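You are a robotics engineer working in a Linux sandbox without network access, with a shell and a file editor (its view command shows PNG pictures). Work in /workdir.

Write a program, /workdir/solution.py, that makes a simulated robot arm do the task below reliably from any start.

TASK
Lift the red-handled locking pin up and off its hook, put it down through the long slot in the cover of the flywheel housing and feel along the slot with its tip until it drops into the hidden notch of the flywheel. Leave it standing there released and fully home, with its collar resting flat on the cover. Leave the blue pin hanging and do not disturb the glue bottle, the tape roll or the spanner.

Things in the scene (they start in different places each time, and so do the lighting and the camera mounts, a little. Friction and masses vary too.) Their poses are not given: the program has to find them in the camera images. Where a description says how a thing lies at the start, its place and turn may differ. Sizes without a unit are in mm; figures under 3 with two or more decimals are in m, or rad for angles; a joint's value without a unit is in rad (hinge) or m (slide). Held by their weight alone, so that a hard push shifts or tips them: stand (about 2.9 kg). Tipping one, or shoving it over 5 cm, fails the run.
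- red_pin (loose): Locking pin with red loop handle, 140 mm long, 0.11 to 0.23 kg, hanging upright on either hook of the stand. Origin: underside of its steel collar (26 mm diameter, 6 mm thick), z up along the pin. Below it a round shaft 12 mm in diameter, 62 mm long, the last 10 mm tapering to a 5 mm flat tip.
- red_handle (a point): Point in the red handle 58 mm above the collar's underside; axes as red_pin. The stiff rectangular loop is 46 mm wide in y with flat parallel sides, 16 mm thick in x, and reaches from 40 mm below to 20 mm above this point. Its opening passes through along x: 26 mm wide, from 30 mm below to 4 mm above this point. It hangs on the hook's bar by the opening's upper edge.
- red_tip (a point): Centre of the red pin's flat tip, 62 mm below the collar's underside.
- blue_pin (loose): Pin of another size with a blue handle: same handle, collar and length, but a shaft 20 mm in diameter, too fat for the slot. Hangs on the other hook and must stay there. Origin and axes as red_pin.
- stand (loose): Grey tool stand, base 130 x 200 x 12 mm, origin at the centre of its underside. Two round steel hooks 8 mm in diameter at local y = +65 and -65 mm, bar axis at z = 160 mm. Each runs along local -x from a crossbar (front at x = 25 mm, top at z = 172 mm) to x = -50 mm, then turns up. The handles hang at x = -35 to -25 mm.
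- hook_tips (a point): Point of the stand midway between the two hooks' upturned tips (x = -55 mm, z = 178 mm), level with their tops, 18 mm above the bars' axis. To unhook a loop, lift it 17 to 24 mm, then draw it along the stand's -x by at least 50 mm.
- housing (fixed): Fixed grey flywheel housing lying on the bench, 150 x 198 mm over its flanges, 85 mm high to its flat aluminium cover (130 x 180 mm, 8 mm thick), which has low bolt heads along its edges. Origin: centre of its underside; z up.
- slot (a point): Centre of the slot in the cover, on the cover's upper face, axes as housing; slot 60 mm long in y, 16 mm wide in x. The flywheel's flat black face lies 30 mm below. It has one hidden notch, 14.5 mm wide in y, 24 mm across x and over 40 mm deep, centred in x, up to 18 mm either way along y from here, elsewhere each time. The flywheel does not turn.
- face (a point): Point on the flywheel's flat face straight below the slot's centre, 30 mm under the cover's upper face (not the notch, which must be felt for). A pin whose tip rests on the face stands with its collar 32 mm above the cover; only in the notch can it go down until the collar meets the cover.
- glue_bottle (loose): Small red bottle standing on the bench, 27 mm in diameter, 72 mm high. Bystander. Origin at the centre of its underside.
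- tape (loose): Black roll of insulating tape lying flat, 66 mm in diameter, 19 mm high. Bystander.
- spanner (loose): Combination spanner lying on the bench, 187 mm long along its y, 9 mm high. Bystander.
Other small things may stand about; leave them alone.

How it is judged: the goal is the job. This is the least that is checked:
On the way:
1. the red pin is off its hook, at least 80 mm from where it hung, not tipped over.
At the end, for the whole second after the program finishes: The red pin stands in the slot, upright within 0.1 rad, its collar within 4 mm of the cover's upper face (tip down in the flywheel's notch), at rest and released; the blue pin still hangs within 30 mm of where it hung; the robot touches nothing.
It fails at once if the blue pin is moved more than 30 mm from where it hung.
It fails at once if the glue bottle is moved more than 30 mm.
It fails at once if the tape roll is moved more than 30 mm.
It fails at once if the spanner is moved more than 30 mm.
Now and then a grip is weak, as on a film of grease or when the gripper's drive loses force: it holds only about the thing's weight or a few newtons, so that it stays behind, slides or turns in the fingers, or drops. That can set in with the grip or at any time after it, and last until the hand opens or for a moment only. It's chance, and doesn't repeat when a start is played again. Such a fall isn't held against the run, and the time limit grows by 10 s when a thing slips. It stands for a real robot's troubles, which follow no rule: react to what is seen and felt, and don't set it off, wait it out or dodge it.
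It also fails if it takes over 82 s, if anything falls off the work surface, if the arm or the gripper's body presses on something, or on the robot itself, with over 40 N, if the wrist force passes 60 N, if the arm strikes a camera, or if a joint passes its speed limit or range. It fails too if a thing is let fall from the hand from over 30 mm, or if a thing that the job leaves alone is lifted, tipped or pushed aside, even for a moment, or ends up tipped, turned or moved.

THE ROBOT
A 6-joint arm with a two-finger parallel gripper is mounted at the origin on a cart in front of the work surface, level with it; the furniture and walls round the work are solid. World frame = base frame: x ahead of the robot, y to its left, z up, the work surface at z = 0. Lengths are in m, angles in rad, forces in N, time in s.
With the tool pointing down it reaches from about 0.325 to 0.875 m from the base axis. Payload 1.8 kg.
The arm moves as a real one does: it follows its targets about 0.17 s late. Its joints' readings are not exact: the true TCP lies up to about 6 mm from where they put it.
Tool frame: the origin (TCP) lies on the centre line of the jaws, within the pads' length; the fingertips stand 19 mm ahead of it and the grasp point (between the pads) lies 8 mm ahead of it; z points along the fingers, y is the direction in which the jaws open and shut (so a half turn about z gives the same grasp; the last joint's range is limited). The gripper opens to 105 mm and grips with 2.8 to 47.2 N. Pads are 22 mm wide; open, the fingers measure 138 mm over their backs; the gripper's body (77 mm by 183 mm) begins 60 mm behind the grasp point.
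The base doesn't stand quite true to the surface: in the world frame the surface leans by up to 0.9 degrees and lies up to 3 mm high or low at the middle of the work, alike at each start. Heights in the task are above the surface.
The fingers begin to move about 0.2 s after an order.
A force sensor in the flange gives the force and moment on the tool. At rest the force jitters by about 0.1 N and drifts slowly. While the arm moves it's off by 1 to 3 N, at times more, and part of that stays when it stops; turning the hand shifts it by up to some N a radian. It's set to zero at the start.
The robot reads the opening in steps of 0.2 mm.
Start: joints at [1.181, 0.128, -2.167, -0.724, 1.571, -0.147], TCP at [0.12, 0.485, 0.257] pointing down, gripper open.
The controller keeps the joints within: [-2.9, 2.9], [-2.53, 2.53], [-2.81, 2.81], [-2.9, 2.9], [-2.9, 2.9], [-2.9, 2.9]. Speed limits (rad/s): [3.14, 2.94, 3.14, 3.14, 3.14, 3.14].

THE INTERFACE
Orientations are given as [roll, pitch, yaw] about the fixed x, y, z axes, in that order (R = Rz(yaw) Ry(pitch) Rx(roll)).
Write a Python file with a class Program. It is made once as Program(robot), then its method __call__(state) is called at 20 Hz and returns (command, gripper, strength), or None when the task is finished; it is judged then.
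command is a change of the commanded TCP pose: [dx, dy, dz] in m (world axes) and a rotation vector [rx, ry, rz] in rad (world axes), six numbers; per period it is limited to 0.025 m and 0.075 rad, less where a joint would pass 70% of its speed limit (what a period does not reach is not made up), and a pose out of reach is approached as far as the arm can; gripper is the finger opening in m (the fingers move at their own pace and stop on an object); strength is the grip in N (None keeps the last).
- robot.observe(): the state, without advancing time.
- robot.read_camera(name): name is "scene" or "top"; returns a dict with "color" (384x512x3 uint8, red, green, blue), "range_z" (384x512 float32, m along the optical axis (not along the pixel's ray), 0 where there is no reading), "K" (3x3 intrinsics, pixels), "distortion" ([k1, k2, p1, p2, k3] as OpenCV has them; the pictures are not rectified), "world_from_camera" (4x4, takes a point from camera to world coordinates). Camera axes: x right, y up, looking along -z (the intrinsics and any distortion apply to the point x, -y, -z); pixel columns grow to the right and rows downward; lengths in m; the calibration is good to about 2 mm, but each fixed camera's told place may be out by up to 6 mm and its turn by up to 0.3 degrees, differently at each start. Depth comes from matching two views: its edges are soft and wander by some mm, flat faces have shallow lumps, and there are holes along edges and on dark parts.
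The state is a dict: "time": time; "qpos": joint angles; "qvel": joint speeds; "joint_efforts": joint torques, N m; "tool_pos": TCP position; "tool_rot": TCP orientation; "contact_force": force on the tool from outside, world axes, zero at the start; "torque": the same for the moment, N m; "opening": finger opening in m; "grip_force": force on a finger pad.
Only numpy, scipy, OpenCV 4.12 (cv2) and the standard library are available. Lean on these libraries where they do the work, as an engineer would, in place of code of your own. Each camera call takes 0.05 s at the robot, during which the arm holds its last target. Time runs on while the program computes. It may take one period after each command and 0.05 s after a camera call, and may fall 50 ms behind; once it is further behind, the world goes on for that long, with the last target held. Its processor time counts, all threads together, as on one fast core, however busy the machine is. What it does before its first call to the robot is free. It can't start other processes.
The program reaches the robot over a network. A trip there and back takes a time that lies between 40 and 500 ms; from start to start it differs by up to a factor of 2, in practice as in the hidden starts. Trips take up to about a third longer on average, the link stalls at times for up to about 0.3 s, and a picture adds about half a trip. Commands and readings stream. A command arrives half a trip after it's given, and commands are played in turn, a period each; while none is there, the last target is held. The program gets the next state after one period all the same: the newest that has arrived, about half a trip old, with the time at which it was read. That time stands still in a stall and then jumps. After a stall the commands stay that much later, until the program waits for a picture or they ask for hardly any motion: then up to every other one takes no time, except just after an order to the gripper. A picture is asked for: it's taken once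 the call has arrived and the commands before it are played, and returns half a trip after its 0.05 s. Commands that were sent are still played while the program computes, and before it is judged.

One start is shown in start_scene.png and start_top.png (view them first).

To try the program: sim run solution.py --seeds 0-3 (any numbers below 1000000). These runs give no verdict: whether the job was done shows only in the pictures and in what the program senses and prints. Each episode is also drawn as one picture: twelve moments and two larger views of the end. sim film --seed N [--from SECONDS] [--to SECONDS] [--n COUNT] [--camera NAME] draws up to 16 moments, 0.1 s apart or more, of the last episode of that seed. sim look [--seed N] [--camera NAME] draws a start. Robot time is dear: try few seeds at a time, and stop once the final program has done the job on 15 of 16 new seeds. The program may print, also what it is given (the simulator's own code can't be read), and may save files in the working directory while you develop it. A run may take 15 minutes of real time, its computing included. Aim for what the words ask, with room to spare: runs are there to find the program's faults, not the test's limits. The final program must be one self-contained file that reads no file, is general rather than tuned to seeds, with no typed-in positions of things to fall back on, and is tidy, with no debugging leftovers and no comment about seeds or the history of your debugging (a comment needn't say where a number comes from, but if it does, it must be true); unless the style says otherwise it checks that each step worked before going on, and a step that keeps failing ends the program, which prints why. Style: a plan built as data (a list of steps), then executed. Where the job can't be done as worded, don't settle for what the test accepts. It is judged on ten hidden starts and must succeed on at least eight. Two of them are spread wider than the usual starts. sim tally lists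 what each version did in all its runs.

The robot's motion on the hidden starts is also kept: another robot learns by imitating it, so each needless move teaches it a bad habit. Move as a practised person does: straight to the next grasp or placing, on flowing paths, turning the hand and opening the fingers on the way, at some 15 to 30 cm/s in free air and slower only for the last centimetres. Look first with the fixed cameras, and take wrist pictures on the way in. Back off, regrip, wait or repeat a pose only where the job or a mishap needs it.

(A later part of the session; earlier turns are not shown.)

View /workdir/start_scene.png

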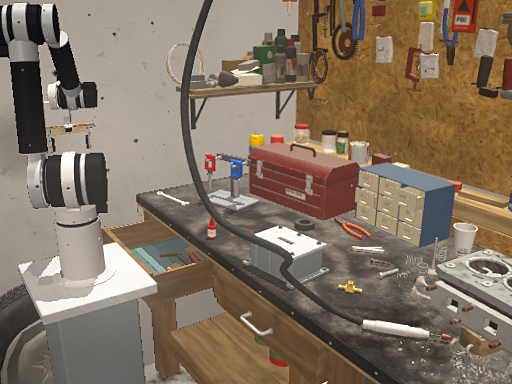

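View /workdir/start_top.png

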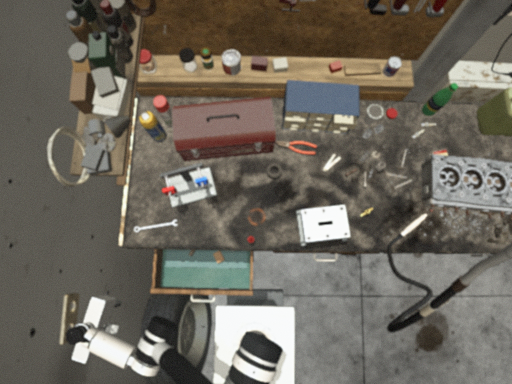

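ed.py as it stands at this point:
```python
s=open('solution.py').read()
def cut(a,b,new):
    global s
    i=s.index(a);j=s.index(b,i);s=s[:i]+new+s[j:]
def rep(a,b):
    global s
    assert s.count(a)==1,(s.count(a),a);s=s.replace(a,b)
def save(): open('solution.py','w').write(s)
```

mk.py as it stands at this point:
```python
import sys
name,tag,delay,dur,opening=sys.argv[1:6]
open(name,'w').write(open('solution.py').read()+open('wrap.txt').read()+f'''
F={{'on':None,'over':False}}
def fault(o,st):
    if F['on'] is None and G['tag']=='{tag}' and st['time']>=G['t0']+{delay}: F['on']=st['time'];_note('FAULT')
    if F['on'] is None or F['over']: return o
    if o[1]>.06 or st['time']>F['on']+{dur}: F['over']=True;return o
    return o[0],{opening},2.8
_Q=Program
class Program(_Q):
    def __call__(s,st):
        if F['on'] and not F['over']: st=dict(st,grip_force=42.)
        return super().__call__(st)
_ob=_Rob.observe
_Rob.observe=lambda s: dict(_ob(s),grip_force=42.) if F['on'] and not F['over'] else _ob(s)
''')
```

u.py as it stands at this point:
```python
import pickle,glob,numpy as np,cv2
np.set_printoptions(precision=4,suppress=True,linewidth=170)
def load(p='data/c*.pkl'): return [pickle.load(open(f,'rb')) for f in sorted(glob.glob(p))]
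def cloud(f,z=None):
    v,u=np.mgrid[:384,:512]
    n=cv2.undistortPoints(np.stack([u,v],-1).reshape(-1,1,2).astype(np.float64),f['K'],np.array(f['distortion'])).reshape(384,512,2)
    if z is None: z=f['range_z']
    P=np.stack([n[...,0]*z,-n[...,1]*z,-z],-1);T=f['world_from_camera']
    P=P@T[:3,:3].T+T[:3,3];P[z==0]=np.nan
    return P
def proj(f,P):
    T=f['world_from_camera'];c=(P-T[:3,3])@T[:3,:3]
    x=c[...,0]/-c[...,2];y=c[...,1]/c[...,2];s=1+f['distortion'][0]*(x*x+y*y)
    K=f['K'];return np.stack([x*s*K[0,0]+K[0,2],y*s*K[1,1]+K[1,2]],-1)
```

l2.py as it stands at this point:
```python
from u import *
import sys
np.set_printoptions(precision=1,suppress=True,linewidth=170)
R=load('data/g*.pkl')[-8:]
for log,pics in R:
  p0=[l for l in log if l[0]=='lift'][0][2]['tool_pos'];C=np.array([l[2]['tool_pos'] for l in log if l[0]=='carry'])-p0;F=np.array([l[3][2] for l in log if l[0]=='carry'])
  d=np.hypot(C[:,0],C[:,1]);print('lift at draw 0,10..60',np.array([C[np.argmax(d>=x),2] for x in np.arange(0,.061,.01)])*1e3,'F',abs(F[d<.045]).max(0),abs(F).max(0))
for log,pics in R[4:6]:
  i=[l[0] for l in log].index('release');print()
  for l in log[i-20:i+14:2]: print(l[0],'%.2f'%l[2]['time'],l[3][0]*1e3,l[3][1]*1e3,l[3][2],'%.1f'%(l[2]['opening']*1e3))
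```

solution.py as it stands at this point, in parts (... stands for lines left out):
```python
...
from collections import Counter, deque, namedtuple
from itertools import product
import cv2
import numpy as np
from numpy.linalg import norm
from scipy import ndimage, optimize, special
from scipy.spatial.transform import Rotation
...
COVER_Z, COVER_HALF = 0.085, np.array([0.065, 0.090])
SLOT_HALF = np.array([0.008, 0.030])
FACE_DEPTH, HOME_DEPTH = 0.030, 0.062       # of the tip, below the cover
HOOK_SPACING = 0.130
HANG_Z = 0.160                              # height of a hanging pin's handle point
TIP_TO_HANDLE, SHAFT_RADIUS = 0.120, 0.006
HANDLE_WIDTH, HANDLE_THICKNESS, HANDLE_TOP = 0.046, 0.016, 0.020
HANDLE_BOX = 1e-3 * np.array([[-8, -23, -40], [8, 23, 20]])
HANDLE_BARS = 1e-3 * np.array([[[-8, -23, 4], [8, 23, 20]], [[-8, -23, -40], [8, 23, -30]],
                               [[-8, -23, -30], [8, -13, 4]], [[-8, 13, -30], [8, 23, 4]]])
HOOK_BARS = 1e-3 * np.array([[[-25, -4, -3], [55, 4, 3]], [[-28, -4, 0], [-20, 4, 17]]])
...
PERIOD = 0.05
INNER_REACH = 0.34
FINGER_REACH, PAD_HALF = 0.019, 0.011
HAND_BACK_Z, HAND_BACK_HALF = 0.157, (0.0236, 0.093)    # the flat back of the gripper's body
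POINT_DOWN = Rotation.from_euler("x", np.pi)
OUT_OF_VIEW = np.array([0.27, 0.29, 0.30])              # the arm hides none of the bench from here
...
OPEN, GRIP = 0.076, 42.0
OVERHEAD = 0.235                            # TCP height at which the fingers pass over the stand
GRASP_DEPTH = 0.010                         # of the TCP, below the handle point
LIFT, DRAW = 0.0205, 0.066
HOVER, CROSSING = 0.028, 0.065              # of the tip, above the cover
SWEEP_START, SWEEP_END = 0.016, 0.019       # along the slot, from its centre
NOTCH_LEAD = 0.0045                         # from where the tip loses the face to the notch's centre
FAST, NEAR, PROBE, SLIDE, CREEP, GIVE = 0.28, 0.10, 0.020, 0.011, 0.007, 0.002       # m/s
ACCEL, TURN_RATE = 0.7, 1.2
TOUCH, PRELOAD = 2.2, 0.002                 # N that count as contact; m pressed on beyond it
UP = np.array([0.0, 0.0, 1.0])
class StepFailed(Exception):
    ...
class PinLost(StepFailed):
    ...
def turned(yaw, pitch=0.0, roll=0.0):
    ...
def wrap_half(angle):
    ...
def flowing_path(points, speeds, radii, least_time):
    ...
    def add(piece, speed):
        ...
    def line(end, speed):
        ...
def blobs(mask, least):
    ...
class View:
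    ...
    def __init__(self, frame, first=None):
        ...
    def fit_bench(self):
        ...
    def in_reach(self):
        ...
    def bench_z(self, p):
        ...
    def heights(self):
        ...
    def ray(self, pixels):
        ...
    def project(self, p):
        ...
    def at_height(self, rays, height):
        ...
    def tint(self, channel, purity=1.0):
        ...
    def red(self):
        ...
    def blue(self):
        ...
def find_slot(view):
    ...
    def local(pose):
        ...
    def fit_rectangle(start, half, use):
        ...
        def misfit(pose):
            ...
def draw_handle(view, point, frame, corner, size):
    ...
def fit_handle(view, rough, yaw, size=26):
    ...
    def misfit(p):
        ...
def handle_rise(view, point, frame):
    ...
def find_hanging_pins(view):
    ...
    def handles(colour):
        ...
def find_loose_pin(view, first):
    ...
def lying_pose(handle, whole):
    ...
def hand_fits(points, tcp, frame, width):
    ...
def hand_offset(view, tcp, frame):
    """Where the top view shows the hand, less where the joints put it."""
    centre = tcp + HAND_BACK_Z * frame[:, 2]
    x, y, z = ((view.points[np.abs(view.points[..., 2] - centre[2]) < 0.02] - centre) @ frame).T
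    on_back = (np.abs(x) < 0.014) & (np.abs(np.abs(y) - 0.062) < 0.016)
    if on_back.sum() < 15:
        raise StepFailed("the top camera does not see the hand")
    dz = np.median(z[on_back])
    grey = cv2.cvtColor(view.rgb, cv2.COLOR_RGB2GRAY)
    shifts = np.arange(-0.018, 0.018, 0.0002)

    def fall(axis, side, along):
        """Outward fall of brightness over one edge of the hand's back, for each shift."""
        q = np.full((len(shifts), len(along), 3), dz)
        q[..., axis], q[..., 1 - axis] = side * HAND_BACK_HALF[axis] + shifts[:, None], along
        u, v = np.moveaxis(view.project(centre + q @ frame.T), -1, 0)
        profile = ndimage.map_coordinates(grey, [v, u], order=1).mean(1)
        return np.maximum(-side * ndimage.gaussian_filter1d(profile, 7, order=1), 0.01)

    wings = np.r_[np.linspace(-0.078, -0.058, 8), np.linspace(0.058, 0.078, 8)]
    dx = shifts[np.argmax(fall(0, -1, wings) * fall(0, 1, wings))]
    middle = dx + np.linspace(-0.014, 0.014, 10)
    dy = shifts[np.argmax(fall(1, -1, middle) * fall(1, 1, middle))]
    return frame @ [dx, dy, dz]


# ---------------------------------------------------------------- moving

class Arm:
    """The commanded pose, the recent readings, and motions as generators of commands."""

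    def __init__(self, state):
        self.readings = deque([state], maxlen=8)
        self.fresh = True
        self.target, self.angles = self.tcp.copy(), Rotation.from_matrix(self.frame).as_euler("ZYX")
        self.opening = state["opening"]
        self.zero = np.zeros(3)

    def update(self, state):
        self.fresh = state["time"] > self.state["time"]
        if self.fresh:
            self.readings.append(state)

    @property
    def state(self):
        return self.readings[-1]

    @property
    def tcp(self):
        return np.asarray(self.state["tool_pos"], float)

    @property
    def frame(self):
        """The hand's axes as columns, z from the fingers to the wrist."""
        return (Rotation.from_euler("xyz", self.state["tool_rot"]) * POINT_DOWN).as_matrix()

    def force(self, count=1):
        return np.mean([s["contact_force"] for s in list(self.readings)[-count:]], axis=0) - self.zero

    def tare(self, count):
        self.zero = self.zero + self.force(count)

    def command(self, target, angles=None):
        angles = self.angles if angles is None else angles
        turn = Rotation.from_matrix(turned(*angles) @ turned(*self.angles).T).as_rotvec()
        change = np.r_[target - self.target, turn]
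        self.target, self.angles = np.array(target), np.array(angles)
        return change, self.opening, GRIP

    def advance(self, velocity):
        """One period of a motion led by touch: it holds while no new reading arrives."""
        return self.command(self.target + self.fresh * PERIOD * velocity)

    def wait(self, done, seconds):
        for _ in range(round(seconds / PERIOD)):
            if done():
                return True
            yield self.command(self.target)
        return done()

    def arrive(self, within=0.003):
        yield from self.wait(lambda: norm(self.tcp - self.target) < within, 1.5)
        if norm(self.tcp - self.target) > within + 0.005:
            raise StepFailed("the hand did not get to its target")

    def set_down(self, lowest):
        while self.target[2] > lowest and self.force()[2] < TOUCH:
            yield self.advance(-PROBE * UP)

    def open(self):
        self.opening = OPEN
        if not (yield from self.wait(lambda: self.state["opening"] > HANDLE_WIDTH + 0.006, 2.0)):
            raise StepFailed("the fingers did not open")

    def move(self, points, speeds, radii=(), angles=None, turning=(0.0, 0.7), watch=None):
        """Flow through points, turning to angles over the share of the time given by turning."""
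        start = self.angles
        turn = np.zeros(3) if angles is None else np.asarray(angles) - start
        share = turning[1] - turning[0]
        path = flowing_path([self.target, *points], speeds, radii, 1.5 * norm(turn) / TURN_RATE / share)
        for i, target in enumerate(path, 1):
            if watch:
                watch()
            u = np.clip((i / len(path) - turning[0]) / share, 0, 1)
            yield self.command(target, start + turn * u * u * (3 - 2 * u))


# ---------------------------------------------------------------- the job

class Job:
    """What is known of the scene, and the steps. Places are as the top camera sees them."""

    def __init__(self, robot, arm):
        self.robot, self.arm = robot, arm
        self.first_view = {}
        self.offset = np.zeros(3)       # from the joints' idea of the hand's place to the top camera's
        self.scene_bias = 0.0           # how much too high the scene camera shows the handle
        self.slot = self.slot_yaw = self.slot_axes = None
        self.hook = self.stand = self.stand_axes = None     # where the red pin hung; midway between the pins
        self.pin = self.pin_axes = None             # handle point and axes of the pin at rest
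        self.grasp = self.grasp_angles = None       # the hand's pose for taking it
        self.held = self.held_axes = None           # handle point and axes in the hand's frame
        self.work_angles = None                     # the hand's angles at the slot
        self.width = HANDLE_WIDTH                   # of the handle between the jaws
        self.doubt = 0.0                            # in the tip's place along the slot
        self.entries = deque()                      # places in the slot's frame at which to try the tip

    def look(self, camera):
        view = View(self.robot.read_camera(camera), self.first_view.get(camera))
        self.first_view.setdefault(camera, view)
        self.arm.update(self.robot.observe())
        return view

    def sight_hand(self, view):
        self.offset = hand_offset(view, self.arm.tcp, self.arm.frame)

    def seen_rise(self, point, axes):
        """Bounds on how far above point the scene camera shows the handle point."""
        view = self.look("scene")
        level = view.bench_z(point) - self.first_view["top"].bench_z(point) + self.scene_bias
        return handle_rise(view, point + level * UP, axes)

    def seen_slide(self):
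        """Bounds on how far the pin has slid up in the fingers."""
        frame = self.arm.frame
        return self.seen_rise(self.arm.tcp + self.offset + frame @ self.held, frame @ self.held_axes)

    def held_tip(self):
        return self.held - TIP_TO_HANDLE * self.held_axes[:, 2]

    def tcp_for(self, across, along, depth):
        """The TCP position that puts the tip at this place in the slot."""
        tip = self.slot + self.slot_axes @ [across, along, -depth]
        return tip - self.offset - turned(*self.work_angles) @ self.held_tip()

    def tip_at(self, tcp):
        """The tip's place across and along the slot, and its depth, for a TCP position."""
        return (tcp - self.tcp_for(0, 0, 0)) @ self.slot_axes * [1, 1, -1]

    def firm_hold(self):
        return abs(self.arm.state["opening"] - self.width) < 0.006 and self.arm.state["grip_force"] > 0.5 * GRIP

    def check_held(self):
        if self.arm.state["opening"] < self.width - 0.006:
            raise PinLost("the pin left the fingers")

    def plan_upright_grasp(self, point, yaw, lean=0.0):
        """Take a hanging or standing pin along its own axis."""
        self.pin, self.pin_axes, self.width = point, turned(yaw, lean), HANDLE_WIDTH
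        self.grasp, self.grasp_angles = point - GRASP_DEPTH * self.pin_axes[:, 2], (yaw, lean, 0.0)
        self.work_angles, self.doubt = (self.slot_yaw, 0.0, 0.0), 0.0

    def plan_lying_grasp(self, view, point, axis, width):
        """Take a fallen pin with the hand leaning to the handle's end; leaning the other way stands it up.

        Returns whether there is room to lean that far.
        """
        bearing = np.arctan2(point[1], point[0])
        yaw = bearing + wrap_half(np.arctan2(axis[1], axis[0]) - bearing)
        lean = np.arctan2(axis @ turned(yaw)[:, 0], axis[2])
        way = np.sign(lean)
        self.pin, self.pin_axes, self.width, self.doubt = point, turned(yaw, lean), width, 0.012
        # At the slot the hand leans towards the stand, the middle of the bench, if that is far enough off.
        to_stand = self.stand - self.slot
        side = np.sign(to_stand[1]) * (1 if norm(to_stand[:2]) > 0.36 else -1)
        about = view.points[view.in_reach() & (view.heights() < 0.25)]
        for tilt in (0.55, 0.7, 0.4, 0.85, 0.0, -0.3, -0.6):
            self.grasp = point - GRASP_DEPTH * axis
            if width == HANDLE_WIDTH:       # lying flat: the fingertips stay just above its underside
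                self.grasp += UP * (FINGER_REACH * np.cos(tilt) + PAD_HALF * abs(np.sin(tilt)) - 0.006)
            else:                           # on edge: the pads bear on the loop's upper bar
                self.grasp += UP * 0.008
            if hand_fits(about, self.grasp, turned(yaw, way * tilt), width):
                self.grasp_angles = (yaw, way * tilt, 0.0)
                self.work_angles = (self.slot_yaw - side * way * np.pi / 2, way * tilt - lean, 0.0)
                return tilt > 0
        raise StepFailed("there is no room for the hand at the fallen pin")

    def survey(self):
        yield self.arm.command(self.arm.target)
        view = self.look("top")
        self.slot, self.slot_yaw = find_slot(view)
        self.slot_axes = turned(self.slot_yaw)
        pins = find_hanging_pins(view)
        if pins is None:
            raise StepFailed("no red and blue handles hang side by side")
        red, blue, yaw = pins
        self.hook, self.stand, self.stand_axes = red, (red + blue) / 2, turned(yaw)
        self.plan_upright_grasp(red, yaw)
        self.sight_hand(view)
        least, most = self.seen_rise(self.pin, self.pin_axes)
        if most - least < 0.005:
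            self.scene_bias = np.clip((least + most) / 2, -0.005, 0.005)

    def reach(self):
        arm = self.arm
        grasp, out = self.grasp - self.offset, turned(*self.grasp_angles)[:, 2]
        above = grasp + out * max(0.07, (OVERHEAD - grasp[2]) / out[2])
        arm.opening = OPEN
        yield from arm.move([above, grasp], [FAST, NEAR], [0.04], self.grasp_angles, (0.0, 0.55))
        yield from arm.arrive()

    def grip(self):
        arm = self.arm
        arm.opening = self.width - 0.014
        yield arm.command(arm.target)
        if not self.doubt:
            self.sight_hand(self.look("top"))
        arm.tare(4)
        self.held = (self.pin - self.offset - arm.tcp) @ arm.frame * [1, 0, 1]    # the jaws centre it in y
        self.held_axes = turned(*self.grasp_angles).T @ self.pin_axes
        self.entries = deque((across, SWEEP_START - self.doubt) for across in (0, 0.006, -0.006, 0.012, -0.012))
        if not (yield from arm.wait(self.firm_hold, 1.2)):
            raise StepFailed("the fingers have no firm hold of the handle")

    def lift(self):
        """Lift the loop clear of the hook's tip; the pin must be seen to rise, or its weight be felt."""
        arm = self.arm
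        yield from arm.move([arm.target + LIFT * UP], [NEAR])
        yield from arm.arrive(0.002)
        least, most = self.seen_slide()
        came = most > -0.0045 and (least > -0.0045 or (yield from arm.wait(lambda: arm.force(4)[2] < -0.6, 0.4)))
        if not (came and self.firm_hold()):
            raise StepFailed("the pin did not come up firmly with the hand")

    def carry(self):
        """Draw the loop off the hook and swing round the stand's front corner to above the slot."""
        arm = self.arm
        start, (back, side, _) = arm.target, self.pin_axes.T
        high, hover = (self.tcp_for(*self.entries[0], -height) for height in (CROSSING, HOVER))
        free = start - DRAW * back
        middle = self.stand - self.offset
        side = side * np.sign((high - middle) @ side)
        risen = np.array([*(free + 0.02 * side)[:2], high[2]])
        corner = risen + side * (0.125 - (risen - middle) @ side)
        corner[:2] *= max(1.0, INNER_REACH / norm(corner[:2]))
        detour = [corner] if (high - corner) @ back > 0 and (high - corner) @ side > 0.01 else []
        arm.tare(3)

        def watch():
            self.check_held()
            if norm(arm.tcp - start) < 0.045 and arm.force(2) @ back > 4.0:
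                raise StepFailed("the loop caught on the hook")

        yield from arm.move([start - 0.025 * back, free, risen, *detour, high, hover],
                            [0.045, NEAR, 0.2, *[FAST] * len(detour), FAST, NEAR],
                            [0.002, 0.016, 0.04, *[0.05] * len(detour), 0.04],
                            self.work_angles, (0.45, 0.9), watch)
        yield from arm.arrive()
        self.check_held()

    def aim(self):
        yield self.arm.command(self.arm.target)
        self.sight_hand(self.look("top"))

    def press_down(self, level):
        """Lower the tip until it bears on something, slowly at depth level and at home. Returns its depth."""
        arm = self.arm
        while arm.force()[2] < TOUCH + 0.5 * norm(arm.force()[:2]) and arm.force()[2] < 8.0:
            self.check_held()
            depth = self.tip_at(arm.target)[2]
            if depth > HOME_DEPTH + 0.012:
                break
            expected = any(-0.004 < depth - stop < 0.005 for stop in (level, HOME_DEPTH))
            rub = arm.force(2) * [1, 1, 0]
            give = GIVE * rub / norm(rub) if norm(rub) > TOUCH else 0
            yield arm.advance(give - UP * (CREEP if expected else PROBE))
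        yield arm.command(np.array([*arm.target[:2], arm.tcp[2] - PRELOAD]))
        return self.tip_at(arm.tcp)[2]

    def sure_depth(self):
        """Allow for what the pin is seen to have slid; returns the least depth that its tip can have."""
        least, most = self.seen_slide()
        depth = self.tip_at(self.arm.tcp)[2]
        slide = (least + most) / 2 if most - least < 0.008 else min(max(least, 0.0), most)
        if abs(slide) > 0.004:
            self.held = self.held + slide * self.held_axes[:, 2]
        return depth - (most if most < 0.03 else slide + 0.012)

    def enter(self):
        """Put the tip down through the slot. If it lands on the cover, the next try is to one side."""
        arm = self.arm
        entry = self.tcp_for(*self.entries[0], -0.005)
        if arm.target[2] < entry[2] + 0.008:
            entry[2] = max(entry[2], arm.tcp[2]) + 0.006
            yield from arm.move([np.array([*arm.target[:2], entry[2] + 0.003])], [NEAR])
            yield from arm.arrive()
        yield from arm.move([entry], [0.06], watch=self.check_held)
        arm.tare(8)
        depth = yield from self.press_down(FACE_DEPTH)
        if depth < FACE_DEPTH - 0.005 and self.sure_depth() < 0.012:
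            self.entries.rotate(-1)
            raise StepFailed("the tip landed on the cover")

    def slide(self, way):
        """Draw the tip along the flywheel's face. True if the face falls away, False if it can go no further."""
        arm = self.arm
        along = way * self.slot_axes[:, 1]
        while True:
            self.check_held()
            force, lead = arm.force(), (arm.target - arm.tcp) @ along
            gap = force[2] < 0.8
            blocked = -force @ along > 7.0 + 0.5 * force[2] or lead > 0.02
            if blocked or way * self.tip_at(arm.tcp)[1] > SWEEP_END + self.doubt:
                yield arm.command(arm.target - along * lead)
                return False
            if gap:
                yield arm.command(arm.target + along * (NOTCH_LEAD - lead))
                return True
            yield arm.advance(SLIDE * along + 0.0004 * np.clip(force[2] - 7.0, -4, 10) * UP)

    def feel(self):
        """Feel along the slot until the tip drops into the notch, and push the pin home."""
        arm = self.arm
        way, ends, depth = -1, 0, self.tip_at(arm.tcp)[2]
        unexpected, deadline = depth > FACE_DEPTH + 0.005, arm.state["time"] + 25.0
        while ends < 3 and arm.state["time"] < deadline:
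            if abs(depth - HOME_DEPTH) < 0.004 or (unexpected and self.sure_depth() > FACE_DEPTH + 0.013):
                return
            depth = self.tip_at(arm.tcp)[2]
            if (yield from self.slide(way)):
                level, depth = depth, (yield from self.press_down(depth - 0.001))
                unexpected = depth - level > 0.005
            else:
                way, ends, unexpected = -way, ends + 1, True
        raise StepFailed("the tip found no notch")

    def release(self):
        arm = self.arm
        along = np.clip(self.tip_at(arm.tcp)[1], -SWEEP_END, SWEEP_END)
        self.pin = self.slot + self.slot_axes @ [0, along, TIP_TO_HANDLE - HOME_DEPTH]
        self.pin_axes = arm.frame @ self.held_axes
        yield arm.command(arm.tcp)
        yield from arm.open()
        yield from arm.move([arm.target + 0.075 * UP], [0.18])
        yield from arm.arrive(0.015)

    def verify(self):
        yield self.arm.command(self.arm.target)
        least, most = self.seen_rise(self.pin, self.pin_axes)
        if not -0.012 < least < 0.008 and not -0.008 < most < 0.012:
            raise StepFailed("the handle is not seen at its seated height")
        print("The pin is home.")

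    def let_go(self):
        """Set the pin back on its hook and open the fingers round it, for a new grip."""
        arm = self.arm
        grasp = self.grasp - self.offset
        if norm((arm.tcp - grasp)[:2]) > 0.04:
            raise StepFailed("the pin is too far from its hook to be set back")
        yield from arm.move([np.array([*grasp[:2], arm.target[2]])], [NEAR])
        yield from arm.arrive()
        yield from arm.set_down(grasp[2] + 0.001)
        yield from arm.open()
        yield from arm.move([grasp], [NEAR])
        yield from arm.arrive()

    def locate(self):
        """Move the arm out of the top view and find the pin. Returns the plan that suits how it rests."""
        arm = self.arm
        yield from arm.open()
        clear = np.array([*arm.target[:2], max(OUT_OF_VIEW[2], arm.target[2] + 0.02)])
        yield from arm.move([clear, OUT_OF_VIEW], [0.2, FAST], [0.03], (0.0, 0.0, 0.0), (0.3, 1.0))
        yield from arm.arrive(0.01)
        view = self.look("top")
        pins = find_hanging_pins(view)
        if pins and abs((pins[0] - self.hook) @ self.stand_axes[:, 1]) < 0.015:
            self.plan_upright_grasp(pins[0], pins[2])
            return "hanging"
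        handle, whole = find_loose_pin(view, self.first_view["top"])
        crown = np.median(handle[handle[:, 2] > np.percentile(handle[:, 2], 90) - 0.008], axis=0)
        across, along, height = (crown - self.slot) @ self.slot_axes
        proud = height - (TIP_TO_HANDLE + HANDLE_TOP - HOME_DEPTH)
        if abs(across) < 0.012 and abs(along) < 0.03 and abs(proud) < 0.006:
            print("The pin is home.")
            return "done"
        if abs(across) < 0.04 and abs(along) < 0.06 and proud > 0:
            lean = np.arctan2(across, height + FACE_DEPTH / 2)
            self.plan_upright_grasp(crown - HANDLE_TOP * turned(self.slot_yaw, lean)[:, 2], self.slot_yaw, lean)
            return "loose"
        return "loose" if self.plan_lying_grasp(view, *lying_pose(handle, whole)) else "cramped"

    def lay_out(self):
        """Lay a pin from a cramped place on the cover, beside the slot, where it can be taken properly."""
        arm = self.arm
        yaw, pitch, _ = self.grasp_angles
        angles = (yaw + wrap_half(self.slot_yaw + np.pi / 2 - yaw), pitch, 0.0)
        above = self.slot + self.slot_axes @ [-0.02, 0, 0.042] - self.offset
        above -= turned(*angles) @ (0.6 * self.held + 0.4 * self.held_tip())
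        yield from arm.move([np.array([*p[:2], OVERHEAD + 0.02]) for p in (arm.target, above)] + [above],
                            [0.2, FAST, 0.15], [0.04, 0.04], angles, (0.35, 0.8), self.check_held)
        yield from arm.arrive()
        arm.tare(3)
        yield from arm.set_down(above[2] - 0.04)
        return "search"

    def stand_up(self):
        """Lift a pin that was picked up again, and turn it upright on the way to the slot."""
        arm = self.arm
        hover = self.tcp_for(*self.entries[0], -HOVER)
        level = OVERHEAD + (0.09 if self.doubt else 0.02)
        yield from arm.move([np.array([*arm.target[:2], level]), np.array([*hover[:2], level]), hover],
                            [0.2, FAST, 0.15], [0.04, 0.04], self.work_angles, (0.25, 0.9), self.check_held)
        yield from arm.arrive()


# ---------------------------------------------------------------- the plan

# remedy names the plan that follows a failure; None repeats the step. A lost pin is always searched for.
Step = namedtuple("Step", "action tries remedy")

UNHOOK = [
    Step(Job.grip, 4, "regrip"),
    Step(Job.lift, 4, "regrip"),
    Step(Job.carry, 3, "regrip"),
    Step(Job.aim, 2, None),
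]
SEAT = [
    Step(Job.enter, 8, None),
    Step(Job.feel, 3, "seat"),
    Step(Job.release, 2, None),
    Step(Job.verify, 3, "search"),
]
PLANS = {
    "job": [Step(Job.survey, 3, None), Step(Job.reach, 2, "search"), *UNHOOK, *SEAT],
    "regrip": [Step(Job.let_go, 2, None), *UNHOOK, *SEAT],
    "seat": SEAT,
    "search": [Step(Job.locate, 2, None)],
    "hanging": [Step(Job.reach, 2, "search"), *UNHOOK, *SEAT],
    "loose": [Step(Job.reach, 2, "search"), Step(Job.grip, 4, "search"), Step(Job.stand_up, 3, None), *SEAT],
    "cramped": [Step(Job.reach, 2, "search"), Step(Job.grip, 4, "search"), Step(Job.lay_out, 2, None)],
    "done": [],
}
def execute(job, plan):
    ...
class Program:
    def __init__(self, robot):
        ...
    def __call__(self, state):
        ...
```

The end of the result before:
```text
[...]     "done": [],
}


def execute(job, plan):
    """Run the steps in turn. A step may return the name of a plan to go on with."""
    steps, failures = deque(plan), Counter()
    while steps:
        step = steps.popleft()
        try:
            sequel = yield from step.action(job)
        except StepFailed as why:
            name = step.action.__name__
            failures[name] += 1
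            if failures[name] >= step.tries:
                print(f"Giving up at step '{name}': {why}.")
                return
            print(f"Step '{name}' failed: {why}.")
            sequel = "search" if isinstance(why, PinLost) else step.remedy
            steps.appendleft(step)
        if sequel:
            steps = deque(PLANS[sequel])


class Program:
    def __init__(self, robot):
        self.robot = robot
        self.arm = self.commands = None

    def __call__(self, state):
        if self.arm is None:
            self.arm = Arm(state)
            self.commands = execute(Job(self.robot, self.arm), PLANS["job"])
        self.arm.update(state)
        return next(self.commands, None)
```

```bash
cd /workdir; cat > e5.py <<'E'
from ed import *
rep('Step(Job.carry, 3, "regrip")','Step(Job.carry, 3, "unsnag")')
rep('''    "seat": SEAT,''','''    "unsnag": [Step(Job.let_go, 2, None), Step(Job.locate, 2, None)],
    "seat": SEAT,''')
rep("# in the tip's place along the slot","# in the tip's place along the slot; 0 unless taken lying")
rep("# At the slot the hand leans towards the stand, the middle of the bench, if that is far enough off.","# At the slot the hand leans towards the stand if that is far enough off, else away from it.")
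save()
E
python3 e5.py; python3 mk.py f_snag.py carry 0 .25 .048; python3 mk.py f_lay.py carry 1.6 .35 .05
cat >> f_lay.py <<'E'
_hf=hand_fits;N=[0]
def hand_fits(*a):
    N[0]+=1
    return N[0]>4 and _hf(*a)
E
sim run f_snag.py --seeds 6; sim run f_lay.py --seeds 10
```

```text
seed 6: ran (28.84 s, 0.12 s of it while the program computed)
  peaks (forces smoothed over 0.04 s; joint_speed as a share of its limit): {'wrist_N': 31.87, 'joint_speed': 0.22}
  printed:
    Step 'carry' failed: the loop caught on the hook.
    The pin is home.
    survey@0.0 (off [-0.7 -1.9 -1.6]) (rise [-2.1  0.5]) reach@0.5 grip@3.8 (off [ 1.1 -2.3  0.7]) lift@4.4 (rise [2.9 1.8]) carry@5.2 FAULT let_go@6.1 locate@8.2 reach@10.9 grip@13.4 (off [ 0.6 -2.1  0.4]) lift@13.9 (rise [ 1.3 -0.2]) carry@14.8 aim@18.6 (off [ 0.6 -2.5  0.4]) enter@18.9 (touch [ 0.7 16.  28.1]) feel@21.9 (gap [-0.7 10.8 30. ]) (touch [ 2.4  7.6 59.4]) release@25.8 verify@27.2 (rise [2.6 3.6])
    log 1799219185648509342 slot [ 495.8 -152.3   82.8] -0.10 pin [ 496.6 -144.8  140.8] 0.11 held [-0.  -0.   9.2] maxF [16.5  5.5 28.4] mingrip 0.0
seed 6 drawn, picture: /workdir/pics/film_39_6.png
1 run
seed 10: ran (49.13 s, 0.1 s of it while the program computed)
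  peaks (forces smoothed over 0.04 s; joint_speed as a share of its limit): {'wrist_N': 27.34, 'joint_speed': 0.46}
  printed:
    Step 'carry' failed: the pin left the fingers.
    Step 'enter' failed: the tip landed on the cover.
    The pin is home.
    survey@0.0 (off [ 2.4 -0.2  2.3]) (rise [1.2 0.2]) reach@0.5 grip@4.0 (off [ 0.1 -0.6  3.1]) lift@4.6 (rise [0.  2.6]) carry@5.4 FAULT locate@8.0 reach@11.6 grip@16.0 lay_out@16.6 locate@22.1 reach@27.0 grip@31.8 stand_up@32.4 enter@35.9 (touch [-0.7  4.5  4.3]) (rise [1.6 7.4]) enter@37.5 (touch [ 7.9  4.7 29.6]) feel@41.1 (gap [  8.5 -24.2  31.6]) (touch [  7.6 -27.9  59.1]) release@46.3 verify@47.5 (rise [4.1 2.2])
    log 1799219247479390566 slot [ 500.8 -345.6   84.3] -0.29 pin [ 495.4 -363.8  142.3] -1.94 held [21.3  0.  -6.6] maxF [6.6 3.6 9.7] mingrip 0.0
seed 10 drawn, picture: /workdir/pics/film_40_10.png
1 run
```

```bash
cd /workdir; sim run solution.py --seeds 100-107; sim run solution.py --seeds 108-115
```

```text
seed 100: ran (19.81 s, 0.13 s of it while the program computed)
  peaks (forces smoothed over 0.04 s; joint_speed as a share of its limit): {'wrist_N': 8.36, 'joint_speed': 0.2}
  printed:
    The pin is home.
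seed 101: ran (17.99 s, 0.09 s of it while the program computed)
  peaks (forces smoothed over 0.04 s; joint_speed as a share of its limit): {'wrist_N': 17.51, 'joint_speed': 0.2}
  printed:
    The pin is home.
seed 102: ran (21.48 s, 0.11 s of it while the program computed)
  peaks (forces smoothed over 0.04 s; joint_speed as a share of its limit): {'wrist_N': 21.85, 'joint_speed': 0.29}
  printed:
    The pin is home.
seed 103: ran (21.12 s, 0.15 s of it while the program computed)
  peaks (forces smoothed over 0.04 s; joint_speed as a share of its limit): {'wrist_N': 15.62, 'joint_speed': 0.19}
  printed:
    The pin is home.
seed 104: ran (17.13 s, 0.07 s of it while the program computed)
  peaks (forces smoothed over 0.04 s; joint_speed as a share of its limit): {'wrist_N': 17.04, 'joint_speed': 0.27}
  printed:
    The pin is home.
seed 105: ran (22.92 s, 0.05 s of it while the program computed)
  peaks (forces smoothed over 0.04 s; joint_speed as a share of its limit): {'wrist_N': 23.12, 'joint_speed': 0.23}
  printed:
    The pin is home.
seed 106: ran (23.87 s, 0.12 s of it while the program computed)
  peaks (forces smoothed over 0.04 s; joint_speed as a share of its limit): {'wrist_N': 44.5, 'joint_speed': 0.2}
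  printed:
    The pin is home.
seed 107: ran (21.92 s, 0.07 s of it while the program computed)
  peaks (forces smoothed over 0.04 s; joint_speed as a share of its limit): {'wrist_N': 16.39, 'joint_speed': 0.21}
  printed:
    The pin is home.
seed 100 drawn, picture: /workdir/pics/film_48_100.png
seed 101 drawn, picture: /workdir/pics/film_48_101.png
seed 102 drawn, picture: /workdir/pics/film_48_102.png
seed 103 drawn, picture: /workdir/pics/film_48_103.png
seed 104 drawn, picture: /workdir/pics/film_48_104.png
seed 105 drawn, picture: /workdir/pics/film_48_105.png
seed 106 drawn, picture: /workdir/pics/film_48_106.png
seed 107 drawn, picture: /workdir/pics/film_48_107.png
8 run
seed 108: ran (22.09 s, 0.08 s of it while the program computed)
  peaks (forces smoothed over 0.04 s; joint_speed as a share of its limit): {'wrist_N': 9.95, 'joint_speed': 0.25}
  printed:
    The pin is home.
seed 109: ran (22.37 s, 0.09 s of it while the program computed)
  peaks (forces smoothed over 0.04 s; joint_speed as a share of its limit): {'wrist_N': 27.37, 'joint_speed': 0.25}
  printed:
    The pin is home.
seed 110: ran (17.57 s, 0.1 s of it while the program computed)
  peaks (forces smoothed over 0.04 s; joint_speed as a share of its limit): {'wrist_N': 9.52, 'joint_speed': 0.22}
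  printed:
    The pin is home.
seed 111: ran (21.95 s, 0.08 s of it while the program computed)
  peaks (forces smoothed over 0.04 s; joint_speed as a share of its limit): {'wrist_N': 14.07, 'joint_speed': 0.37}
  printed:
    The pin is home.
seed 112: ran (20.75 s, 0.13 s of it while the program computed)
  peaks (forces smoothed over 0.04 s; joint_speed as a share of its limit): {'wrist_N': 20.69, 'joint_speed': 0.2}
  printed:
    The pin is home.
seed 113: ran (17.97 s, 0.1 s of it while the program computed)
  peaks (forces smoothed over 0.04 s; joint_speed as a share of its limit): {'wrist_N': 19.53, 'joint_speed': 0.2}
  printed:
    The pin is home.
seed 114: ran (19.15 s, 0.05 s of it while the program computed)
  peaks (forces smoothed over 0.04 s; joint_speed as a share of its limit): {'wrist_N': 15.43, 'joint_speed': 0.26}
  printed:
    The pin is home.
seed 115: ran (23.36 s, 0.06 s of it while the program computed)
  peaks (forces smoothed over 0.04 s; joint_speed as a share of its limit): {'wrist_N': 13.96, 'joint_speed': 0.36}
  printed:
    The pin is home.
seed 108 drawn, picture: /workdir/pics/film_56_108.png
seed 109 drawn, picture: /workdir/pics/film_56_109.png
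seed 110 drawn, picture: /workdir/pics/film_56_110.png
seed 111 drawn, picture: /workdir/pics/film_56_111.png
seed 112 drawn, picture: /workdir/pics/film_56_112.png
seed 113 drawn, picture: /workdir/pics/film_56_113.png
seed 114 drawn, picture: /workdir/pics/film_56_114.png
seed 115 drawn, picture: /workdir/pics/film_56_115.png
8 run
```

```bash
cd /workdir; python3 - <<'E'
import cv2,glob,numpy as np
T=[]
for s in range(100,116):
    im=cv2.imread(glob.glob(f'pics/film_*_{s}.png')[0]);c=cv2.resize(im[830:1020,770:1050],None,fx=1.75,fy=1.75,interpolation=2)
    c=cv2.convertScaleAbs(c,alpha=1.4);cv2.putText(c,str(s),(5,20),0,.7,(0,255,255),2);T.append(c)
cv2.imwrite('pics/ends.png',np.vstack([np.hstack(T[i:i+4]) for i in range(0,16,4)]))
E
cat solution.py wrap.txt > dev.py; sim run dev.py --seeds 106; python3 - <<'E'
from u import *
np.set_printoptions(precision=1)
log=load('data/g*.pkl')[-1][0];L=[l for l in log if l[0] in('enter','feel','release')]
for l in L[40::5]: print(l[0],'%.2f'%l[2]['time'],l[3][0]*1e3,l[3][1]*1e3,l[3][2],l[2]['contact_force'])
E
```

View /workdir/pics/ends.png

```text
seed 106: ran (21.97 s, 0.07 s of it while the program computed)
  peaks (forces smoothed over 0.04 s; joint_speed as a share of its limit): {'wrist_N': 12.38, 'joint_speed': 0.2}
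  printed:
    The pin is home.
    survey@0.0 (off [-0.5 -2.1 -5. ]) (rise [ 3.8 -1.1]) reach@0.6 grip@4.4 (off [-0.4 -6.2 -5.4]) lift@5.0 (rise [3.7 2.5]) carry@6.0 aim@9.8 (off [-2.2 -5.3 -4.5]) enter@10.2 (touch [ 0.6 16.2 29. ]) feel@13.3 (gap [-1.4 -6.4 30.5]) (touch [ 0.8 -9.7 60.7]) release@18.7 verify@20.2 (rise [-0.1  2.8])
    log 1799219457209457685 slot [ 579.  -250.9   77.6] -0.03 pin [ 578.7 -260.6  135.6] -0.10 held [-1.1  0.   9.3] maxF [ 3.3  3.5 13.6] mingrip 41.9
seed 106 drawn, picture: /workdir/pics/film_57_106.png
1 run
enter 12.15 [ 0. 16. 26.] [ 0.2 16.4 17.4] [-0.3  0.2  0.1] [ 3.5 -2.3 -0.9]
enter 12.40 [ 0.  16.  27.4] [ 0.1 16.5 22.2] [-0.1  0.5 -0.4] [ 3.7 -2.  -1.4]
enter 12.65 [ 0.  16.  29.1] [ 0.2 16.4 25.3] [-0.  -0.1 -0. ] [ 3.7 -2.6 -1. ]
enter 12.90 [ 0.  16.  30.9] [ 0.2 16.4 27.1] [-0.5  0.2  0.1] [ 3.2 -2.3 -0.8]
enter 13.15 [ 0.  16.  32.6] [ 0.2 16.4 28.9] [-0.5  0.4  0.2] [ 3.3 -2.1 -0.7]
feel 13.41 [ 0.  13.8 31. ] [ 1.1 16.  29.2] [-2.   1.7  8.8] [ 1.8 -0.7  7.8]
feel 13.66 [ 0.  11.1 30.7] [ 1.3 15.9 29.2] [-2.2  1.6 10.1] [ 1.6 -0.8  9.1]
feel 13.90 [ 0.   8.3 30.4] [ 1.  14.6 29.2] [-0.3  2.8  9.3] [3.6 0.3 8.4]
feel 14.16 [ 0.   5.6 30.2] [ 0.2 12.3 29.2] [0.6 2.8 9.1] [4.5 0.2 8.1]
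feel 14.41 [ 0.   2.8 29.9] [-0.3 10.  29.2] [-0.8  2.9 10.9] [ 3.   0.4 10. ]
feel 14.66 [ 0.   0.1 29.6] [-0.2  7.1 29.2] [-0.8  2.5  8.6] [3.1 0.  7.7]
feel 14.91 [ 0.  -2.7 29.4] [-0.3  4.4 29.1] [-0.2  2.2  8.4] [ 3.6 -0.3  7.4]
feel 15.16 [ 0.  -5.4 29.4] [-0.5  1.7 29.1] [-0.6  2.5  7.6] [3.2 0.  6.6]
feel 15.40 [ 0.  -8.2 29.3] [-0.6 -1.  29.1] [-0.3  2.5  7.7] [3.5 0.  6.8]
feel 15.66 [  0.  -10.9  29.3] [-0.7 -3.8 29.3] [0.2 2.1 6. ] [ 4.1 -0.4  5.1]
feel 15.90 [  0.  -10.1  30.1] [-1.4 -7.1 30.6] [-0.6 -0.1 -0.4] [ 3.2 -2.6 -1.4]
feel 16.16 [  0.  -10.1  31.8] [ -0.3 -10.2  29.3] [-0.3  0.5 -0.5] [ 3.5 -2.  -1.4]
feel 16.40 [  0.  -10.1  34.2] [ -0.5 -10.3  30. ] [ 0.1  0.4 -0.2] [ 3.9 -2.1 -1.2]
feel 16.66 [  0.  -10.1  39.2] [ -0.5 -10.3  32.3] [-0.5  0.6 -0.2] [ 3.3 -1.9 -1.1]
feel 16.91 [  0.  -10.1  44.2] [  1.2 -11.2  34. ] [-0.6  0.4 -0.1] [ 3.2 -2.1 -1.1]
feel 17.15 [  0.  -10.1  49.2] [  1.1 -11.2  39. ] [-0.3  0.3 -0. ] [ 3.5 -2.2 -1. ]
feel 17.41 [  0.  -10.1  54.2] [  0.1 -10.7  45.1] [-0.1  0.1 -0.2] [ 3.7 -2.4 -1.2]
feel 17.66 [  0.  -10.1  58.6] [ -0.1 -10.5  50.3] [-0.2 -0.4 -0.1] [ 3.6 -2.9 -1.1]
feel 17.90 [  0.  -10.1  60.3] [ -0.1 -10.5  55.2] [ 0.4  0.3 -0.1] [ 4.1 -2.3 -1. ]
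feel 18.16 [  0.  -10.1  62.1] [ -0.1 -10.5  58.1] [-1.  -0.1 -0.1] [ 2.8 -2.6 -1.1]
feel 18.41 [  0.  -10.1  63.8] [ 0.3 -9.4 59.7] [-0.4  0.2 -0.4] [ 3.4 -2.3 -1.4]
release 18.66 [ 0.8 -9.7 60.7] [ 0.8 -9.7 60.7] [-1.7  0.2  5.3] [ 2.  -2.2  4.4]
release 18.90 [ 0.8 -9.7 60.7] [  1.7 -10.2  60.8] [-3.3  1.7 13.2] [ 0.6 -0.7 12.3]
release 19.10 [ 0.8 -9.7 60.7] [  1.7 -10.2  60.8] [-3.   1.7 13.6] [ 0.8 -0.7 12.6]
release 19.41 [ 0.8 -9.7 53.4] [-0.1 -9.3 63. ] [-0.2  0.5  1.6] [ 3.6 -2.   0.6]
release 19.65 [ 0.8 -9.7 14.6] [-0.4 -9.  62.8] [-0.5 -0.4  0.6] [ 3.3 -2.9 -0.3]
release 19.89 [  0.8  -9.7 -13.4] [-1.3 -7.5 52.6] [-1.  -0.   0.6] [ 2.8 -2.5 -0.4]
release 20.16 [  0.8  -9.7 -14.3] [ 0.4 -8.5  9. ] [-0.2 -0.3  0.8] [ 3.5 -2.8 -0.1]
```

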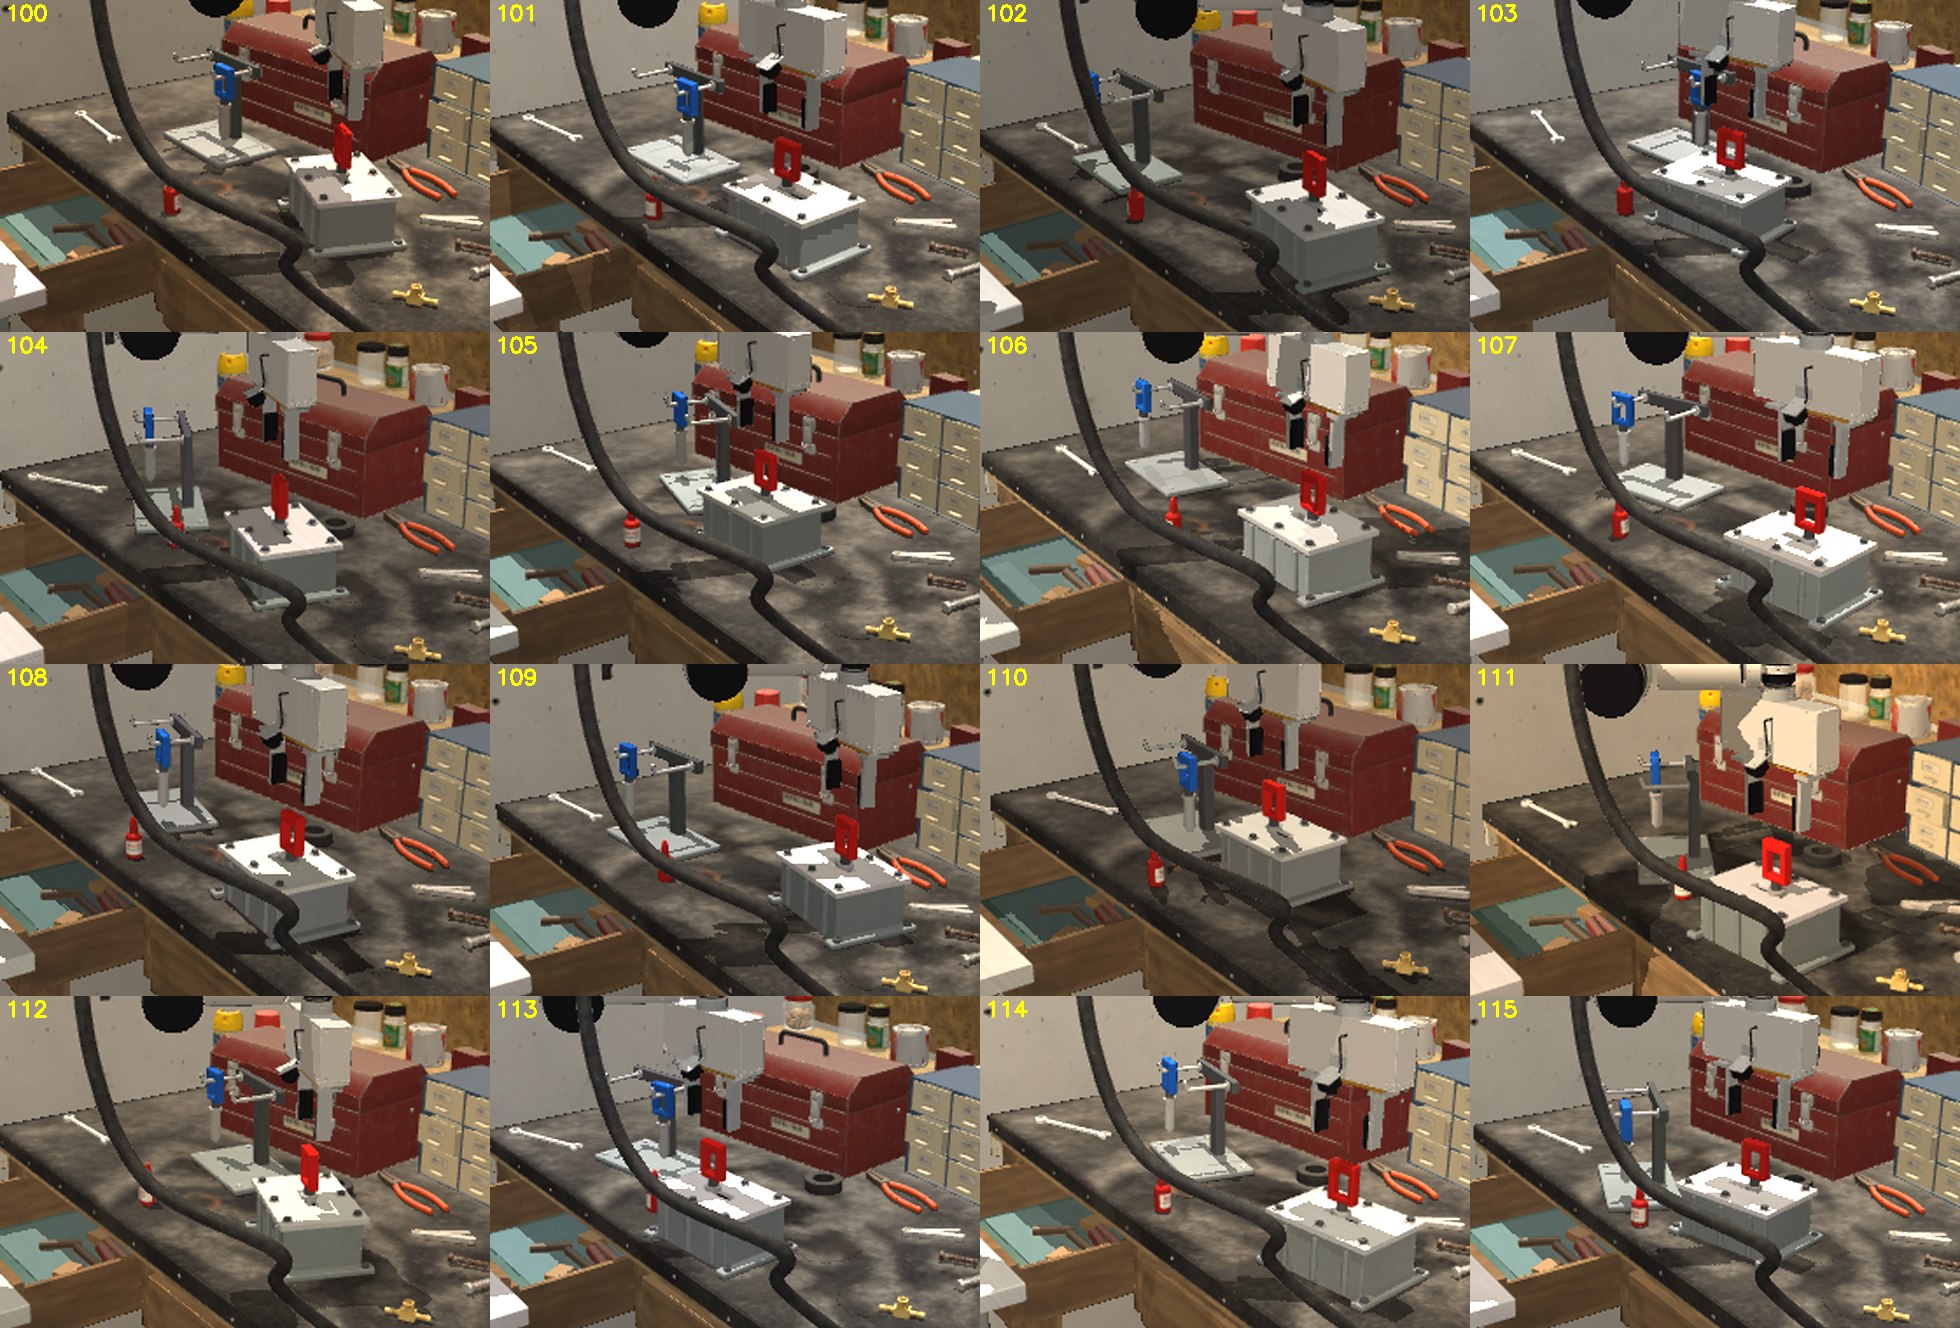

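View /workdir/pics/film_48_106.png

```bash
cd /workdir; sim tally; grep -n -i "seed\|pickle\|debug\|print(" solution.py; wc -l solution.py; mkdir -p scratch; for f in *.py *.txt; do [ $f = solution.py ] || mv $f scratch/; done; mv data scratch/; ls
```

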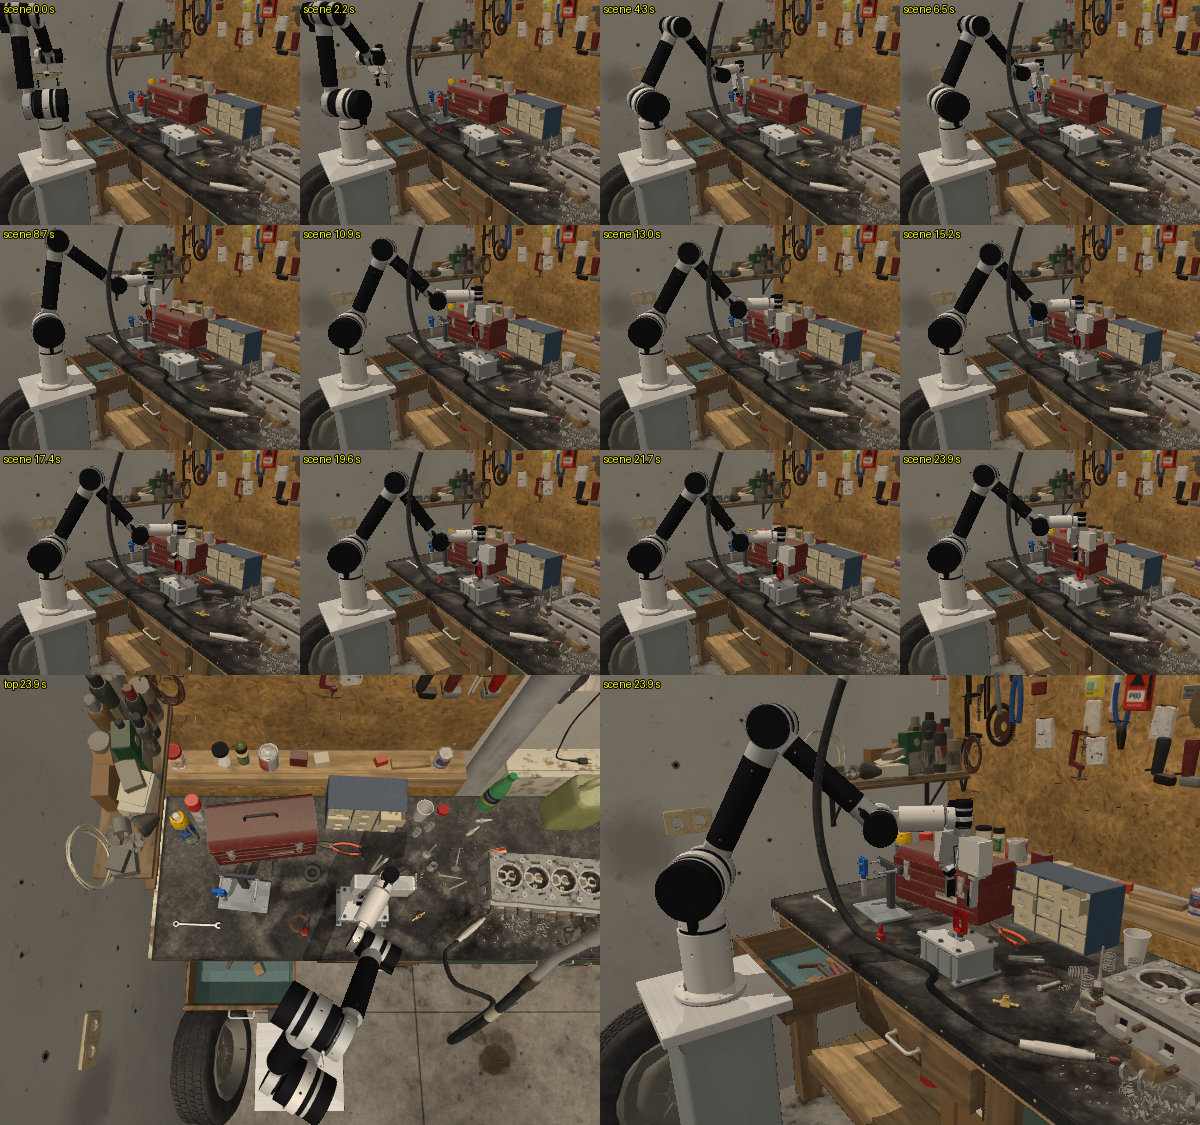

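```text
versions 1-6: 26 runs
version 7, f_stay.py: 1 runs, on seeds 5; peak wrist force 16 N, highest fall 0 mm, largest shift of a thing to be left alone 0 mm
version 8, f_drop.py: 3 runs, on seeds 1,3,10; peak wrist force 19 N, highest fall 133 mm, largest shift of a thing to be left alone 0 mm
version 9, f_slot.py: 1 runs, on seeds 8; peak wrist force 30 N, highest fall 28 mm, largest shift of a thing to be left alone 0 mm
version 10, f_drop.py: 3 runs, on seeds 1,3,10; peak wrist force 41 N, highest fall 134 mm, largest shift of a thing to be left alone 0 mm
version 11, f_slot.py: 1 runs, on seeds 8; peak wrist force 31 N, highest fall 34 mm, largest shift of a thing to be left alone 0 mm
version 12, f_out.py: 1 runs, on seeds 4; peak wrist force 20 N, highest fall 40 mm, largest shift of a thing to be left alone 0 mm
version 13, f_drop.py: 1 runs, on seeds 1; peak wrist force 3 N, highest fall 102 mm, largest shift of a thing to be left alone 0 mm
version 14, f_snag.py: 1 runs, on seeds 6; peak wrist force 24 N, highest fall 9 mm, largest shift of a thing to be left alone 113 mm
version 15, f_snag.py: 1 runs, on seeds 6; peak wrist force 32 N, highest fall 10 mm, largest shift of a thing to be left alone 24 mm
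version 16, f_lay.py: 1 runs, on seeds 10; peak wrist force 27 N, highest fall 119 mm, largest shift of a thing to be left alone 0 mm
version 17, solution.py as it stands: 16 runs, on seeds 100-115; peak wrist force 44 N, highest fall 8 mm, largest shift of a thing to be left alone 0 mm
version 18, dev.py: 1 runs, on seeds 106; peak wrist force 12 N, highest fall 0 mm, largest shift of a thing to be left alone 0 mm
694:        print("The pin is home.")
726:            print("The pin is home.")
799:                print(f"Giving up at step '{name}': {why}.")
801:            print(f"Step '{name}' failed: {why}.")
818 solution.py
pics
scratch
solution.py
start_scene.png
start_top.png
```

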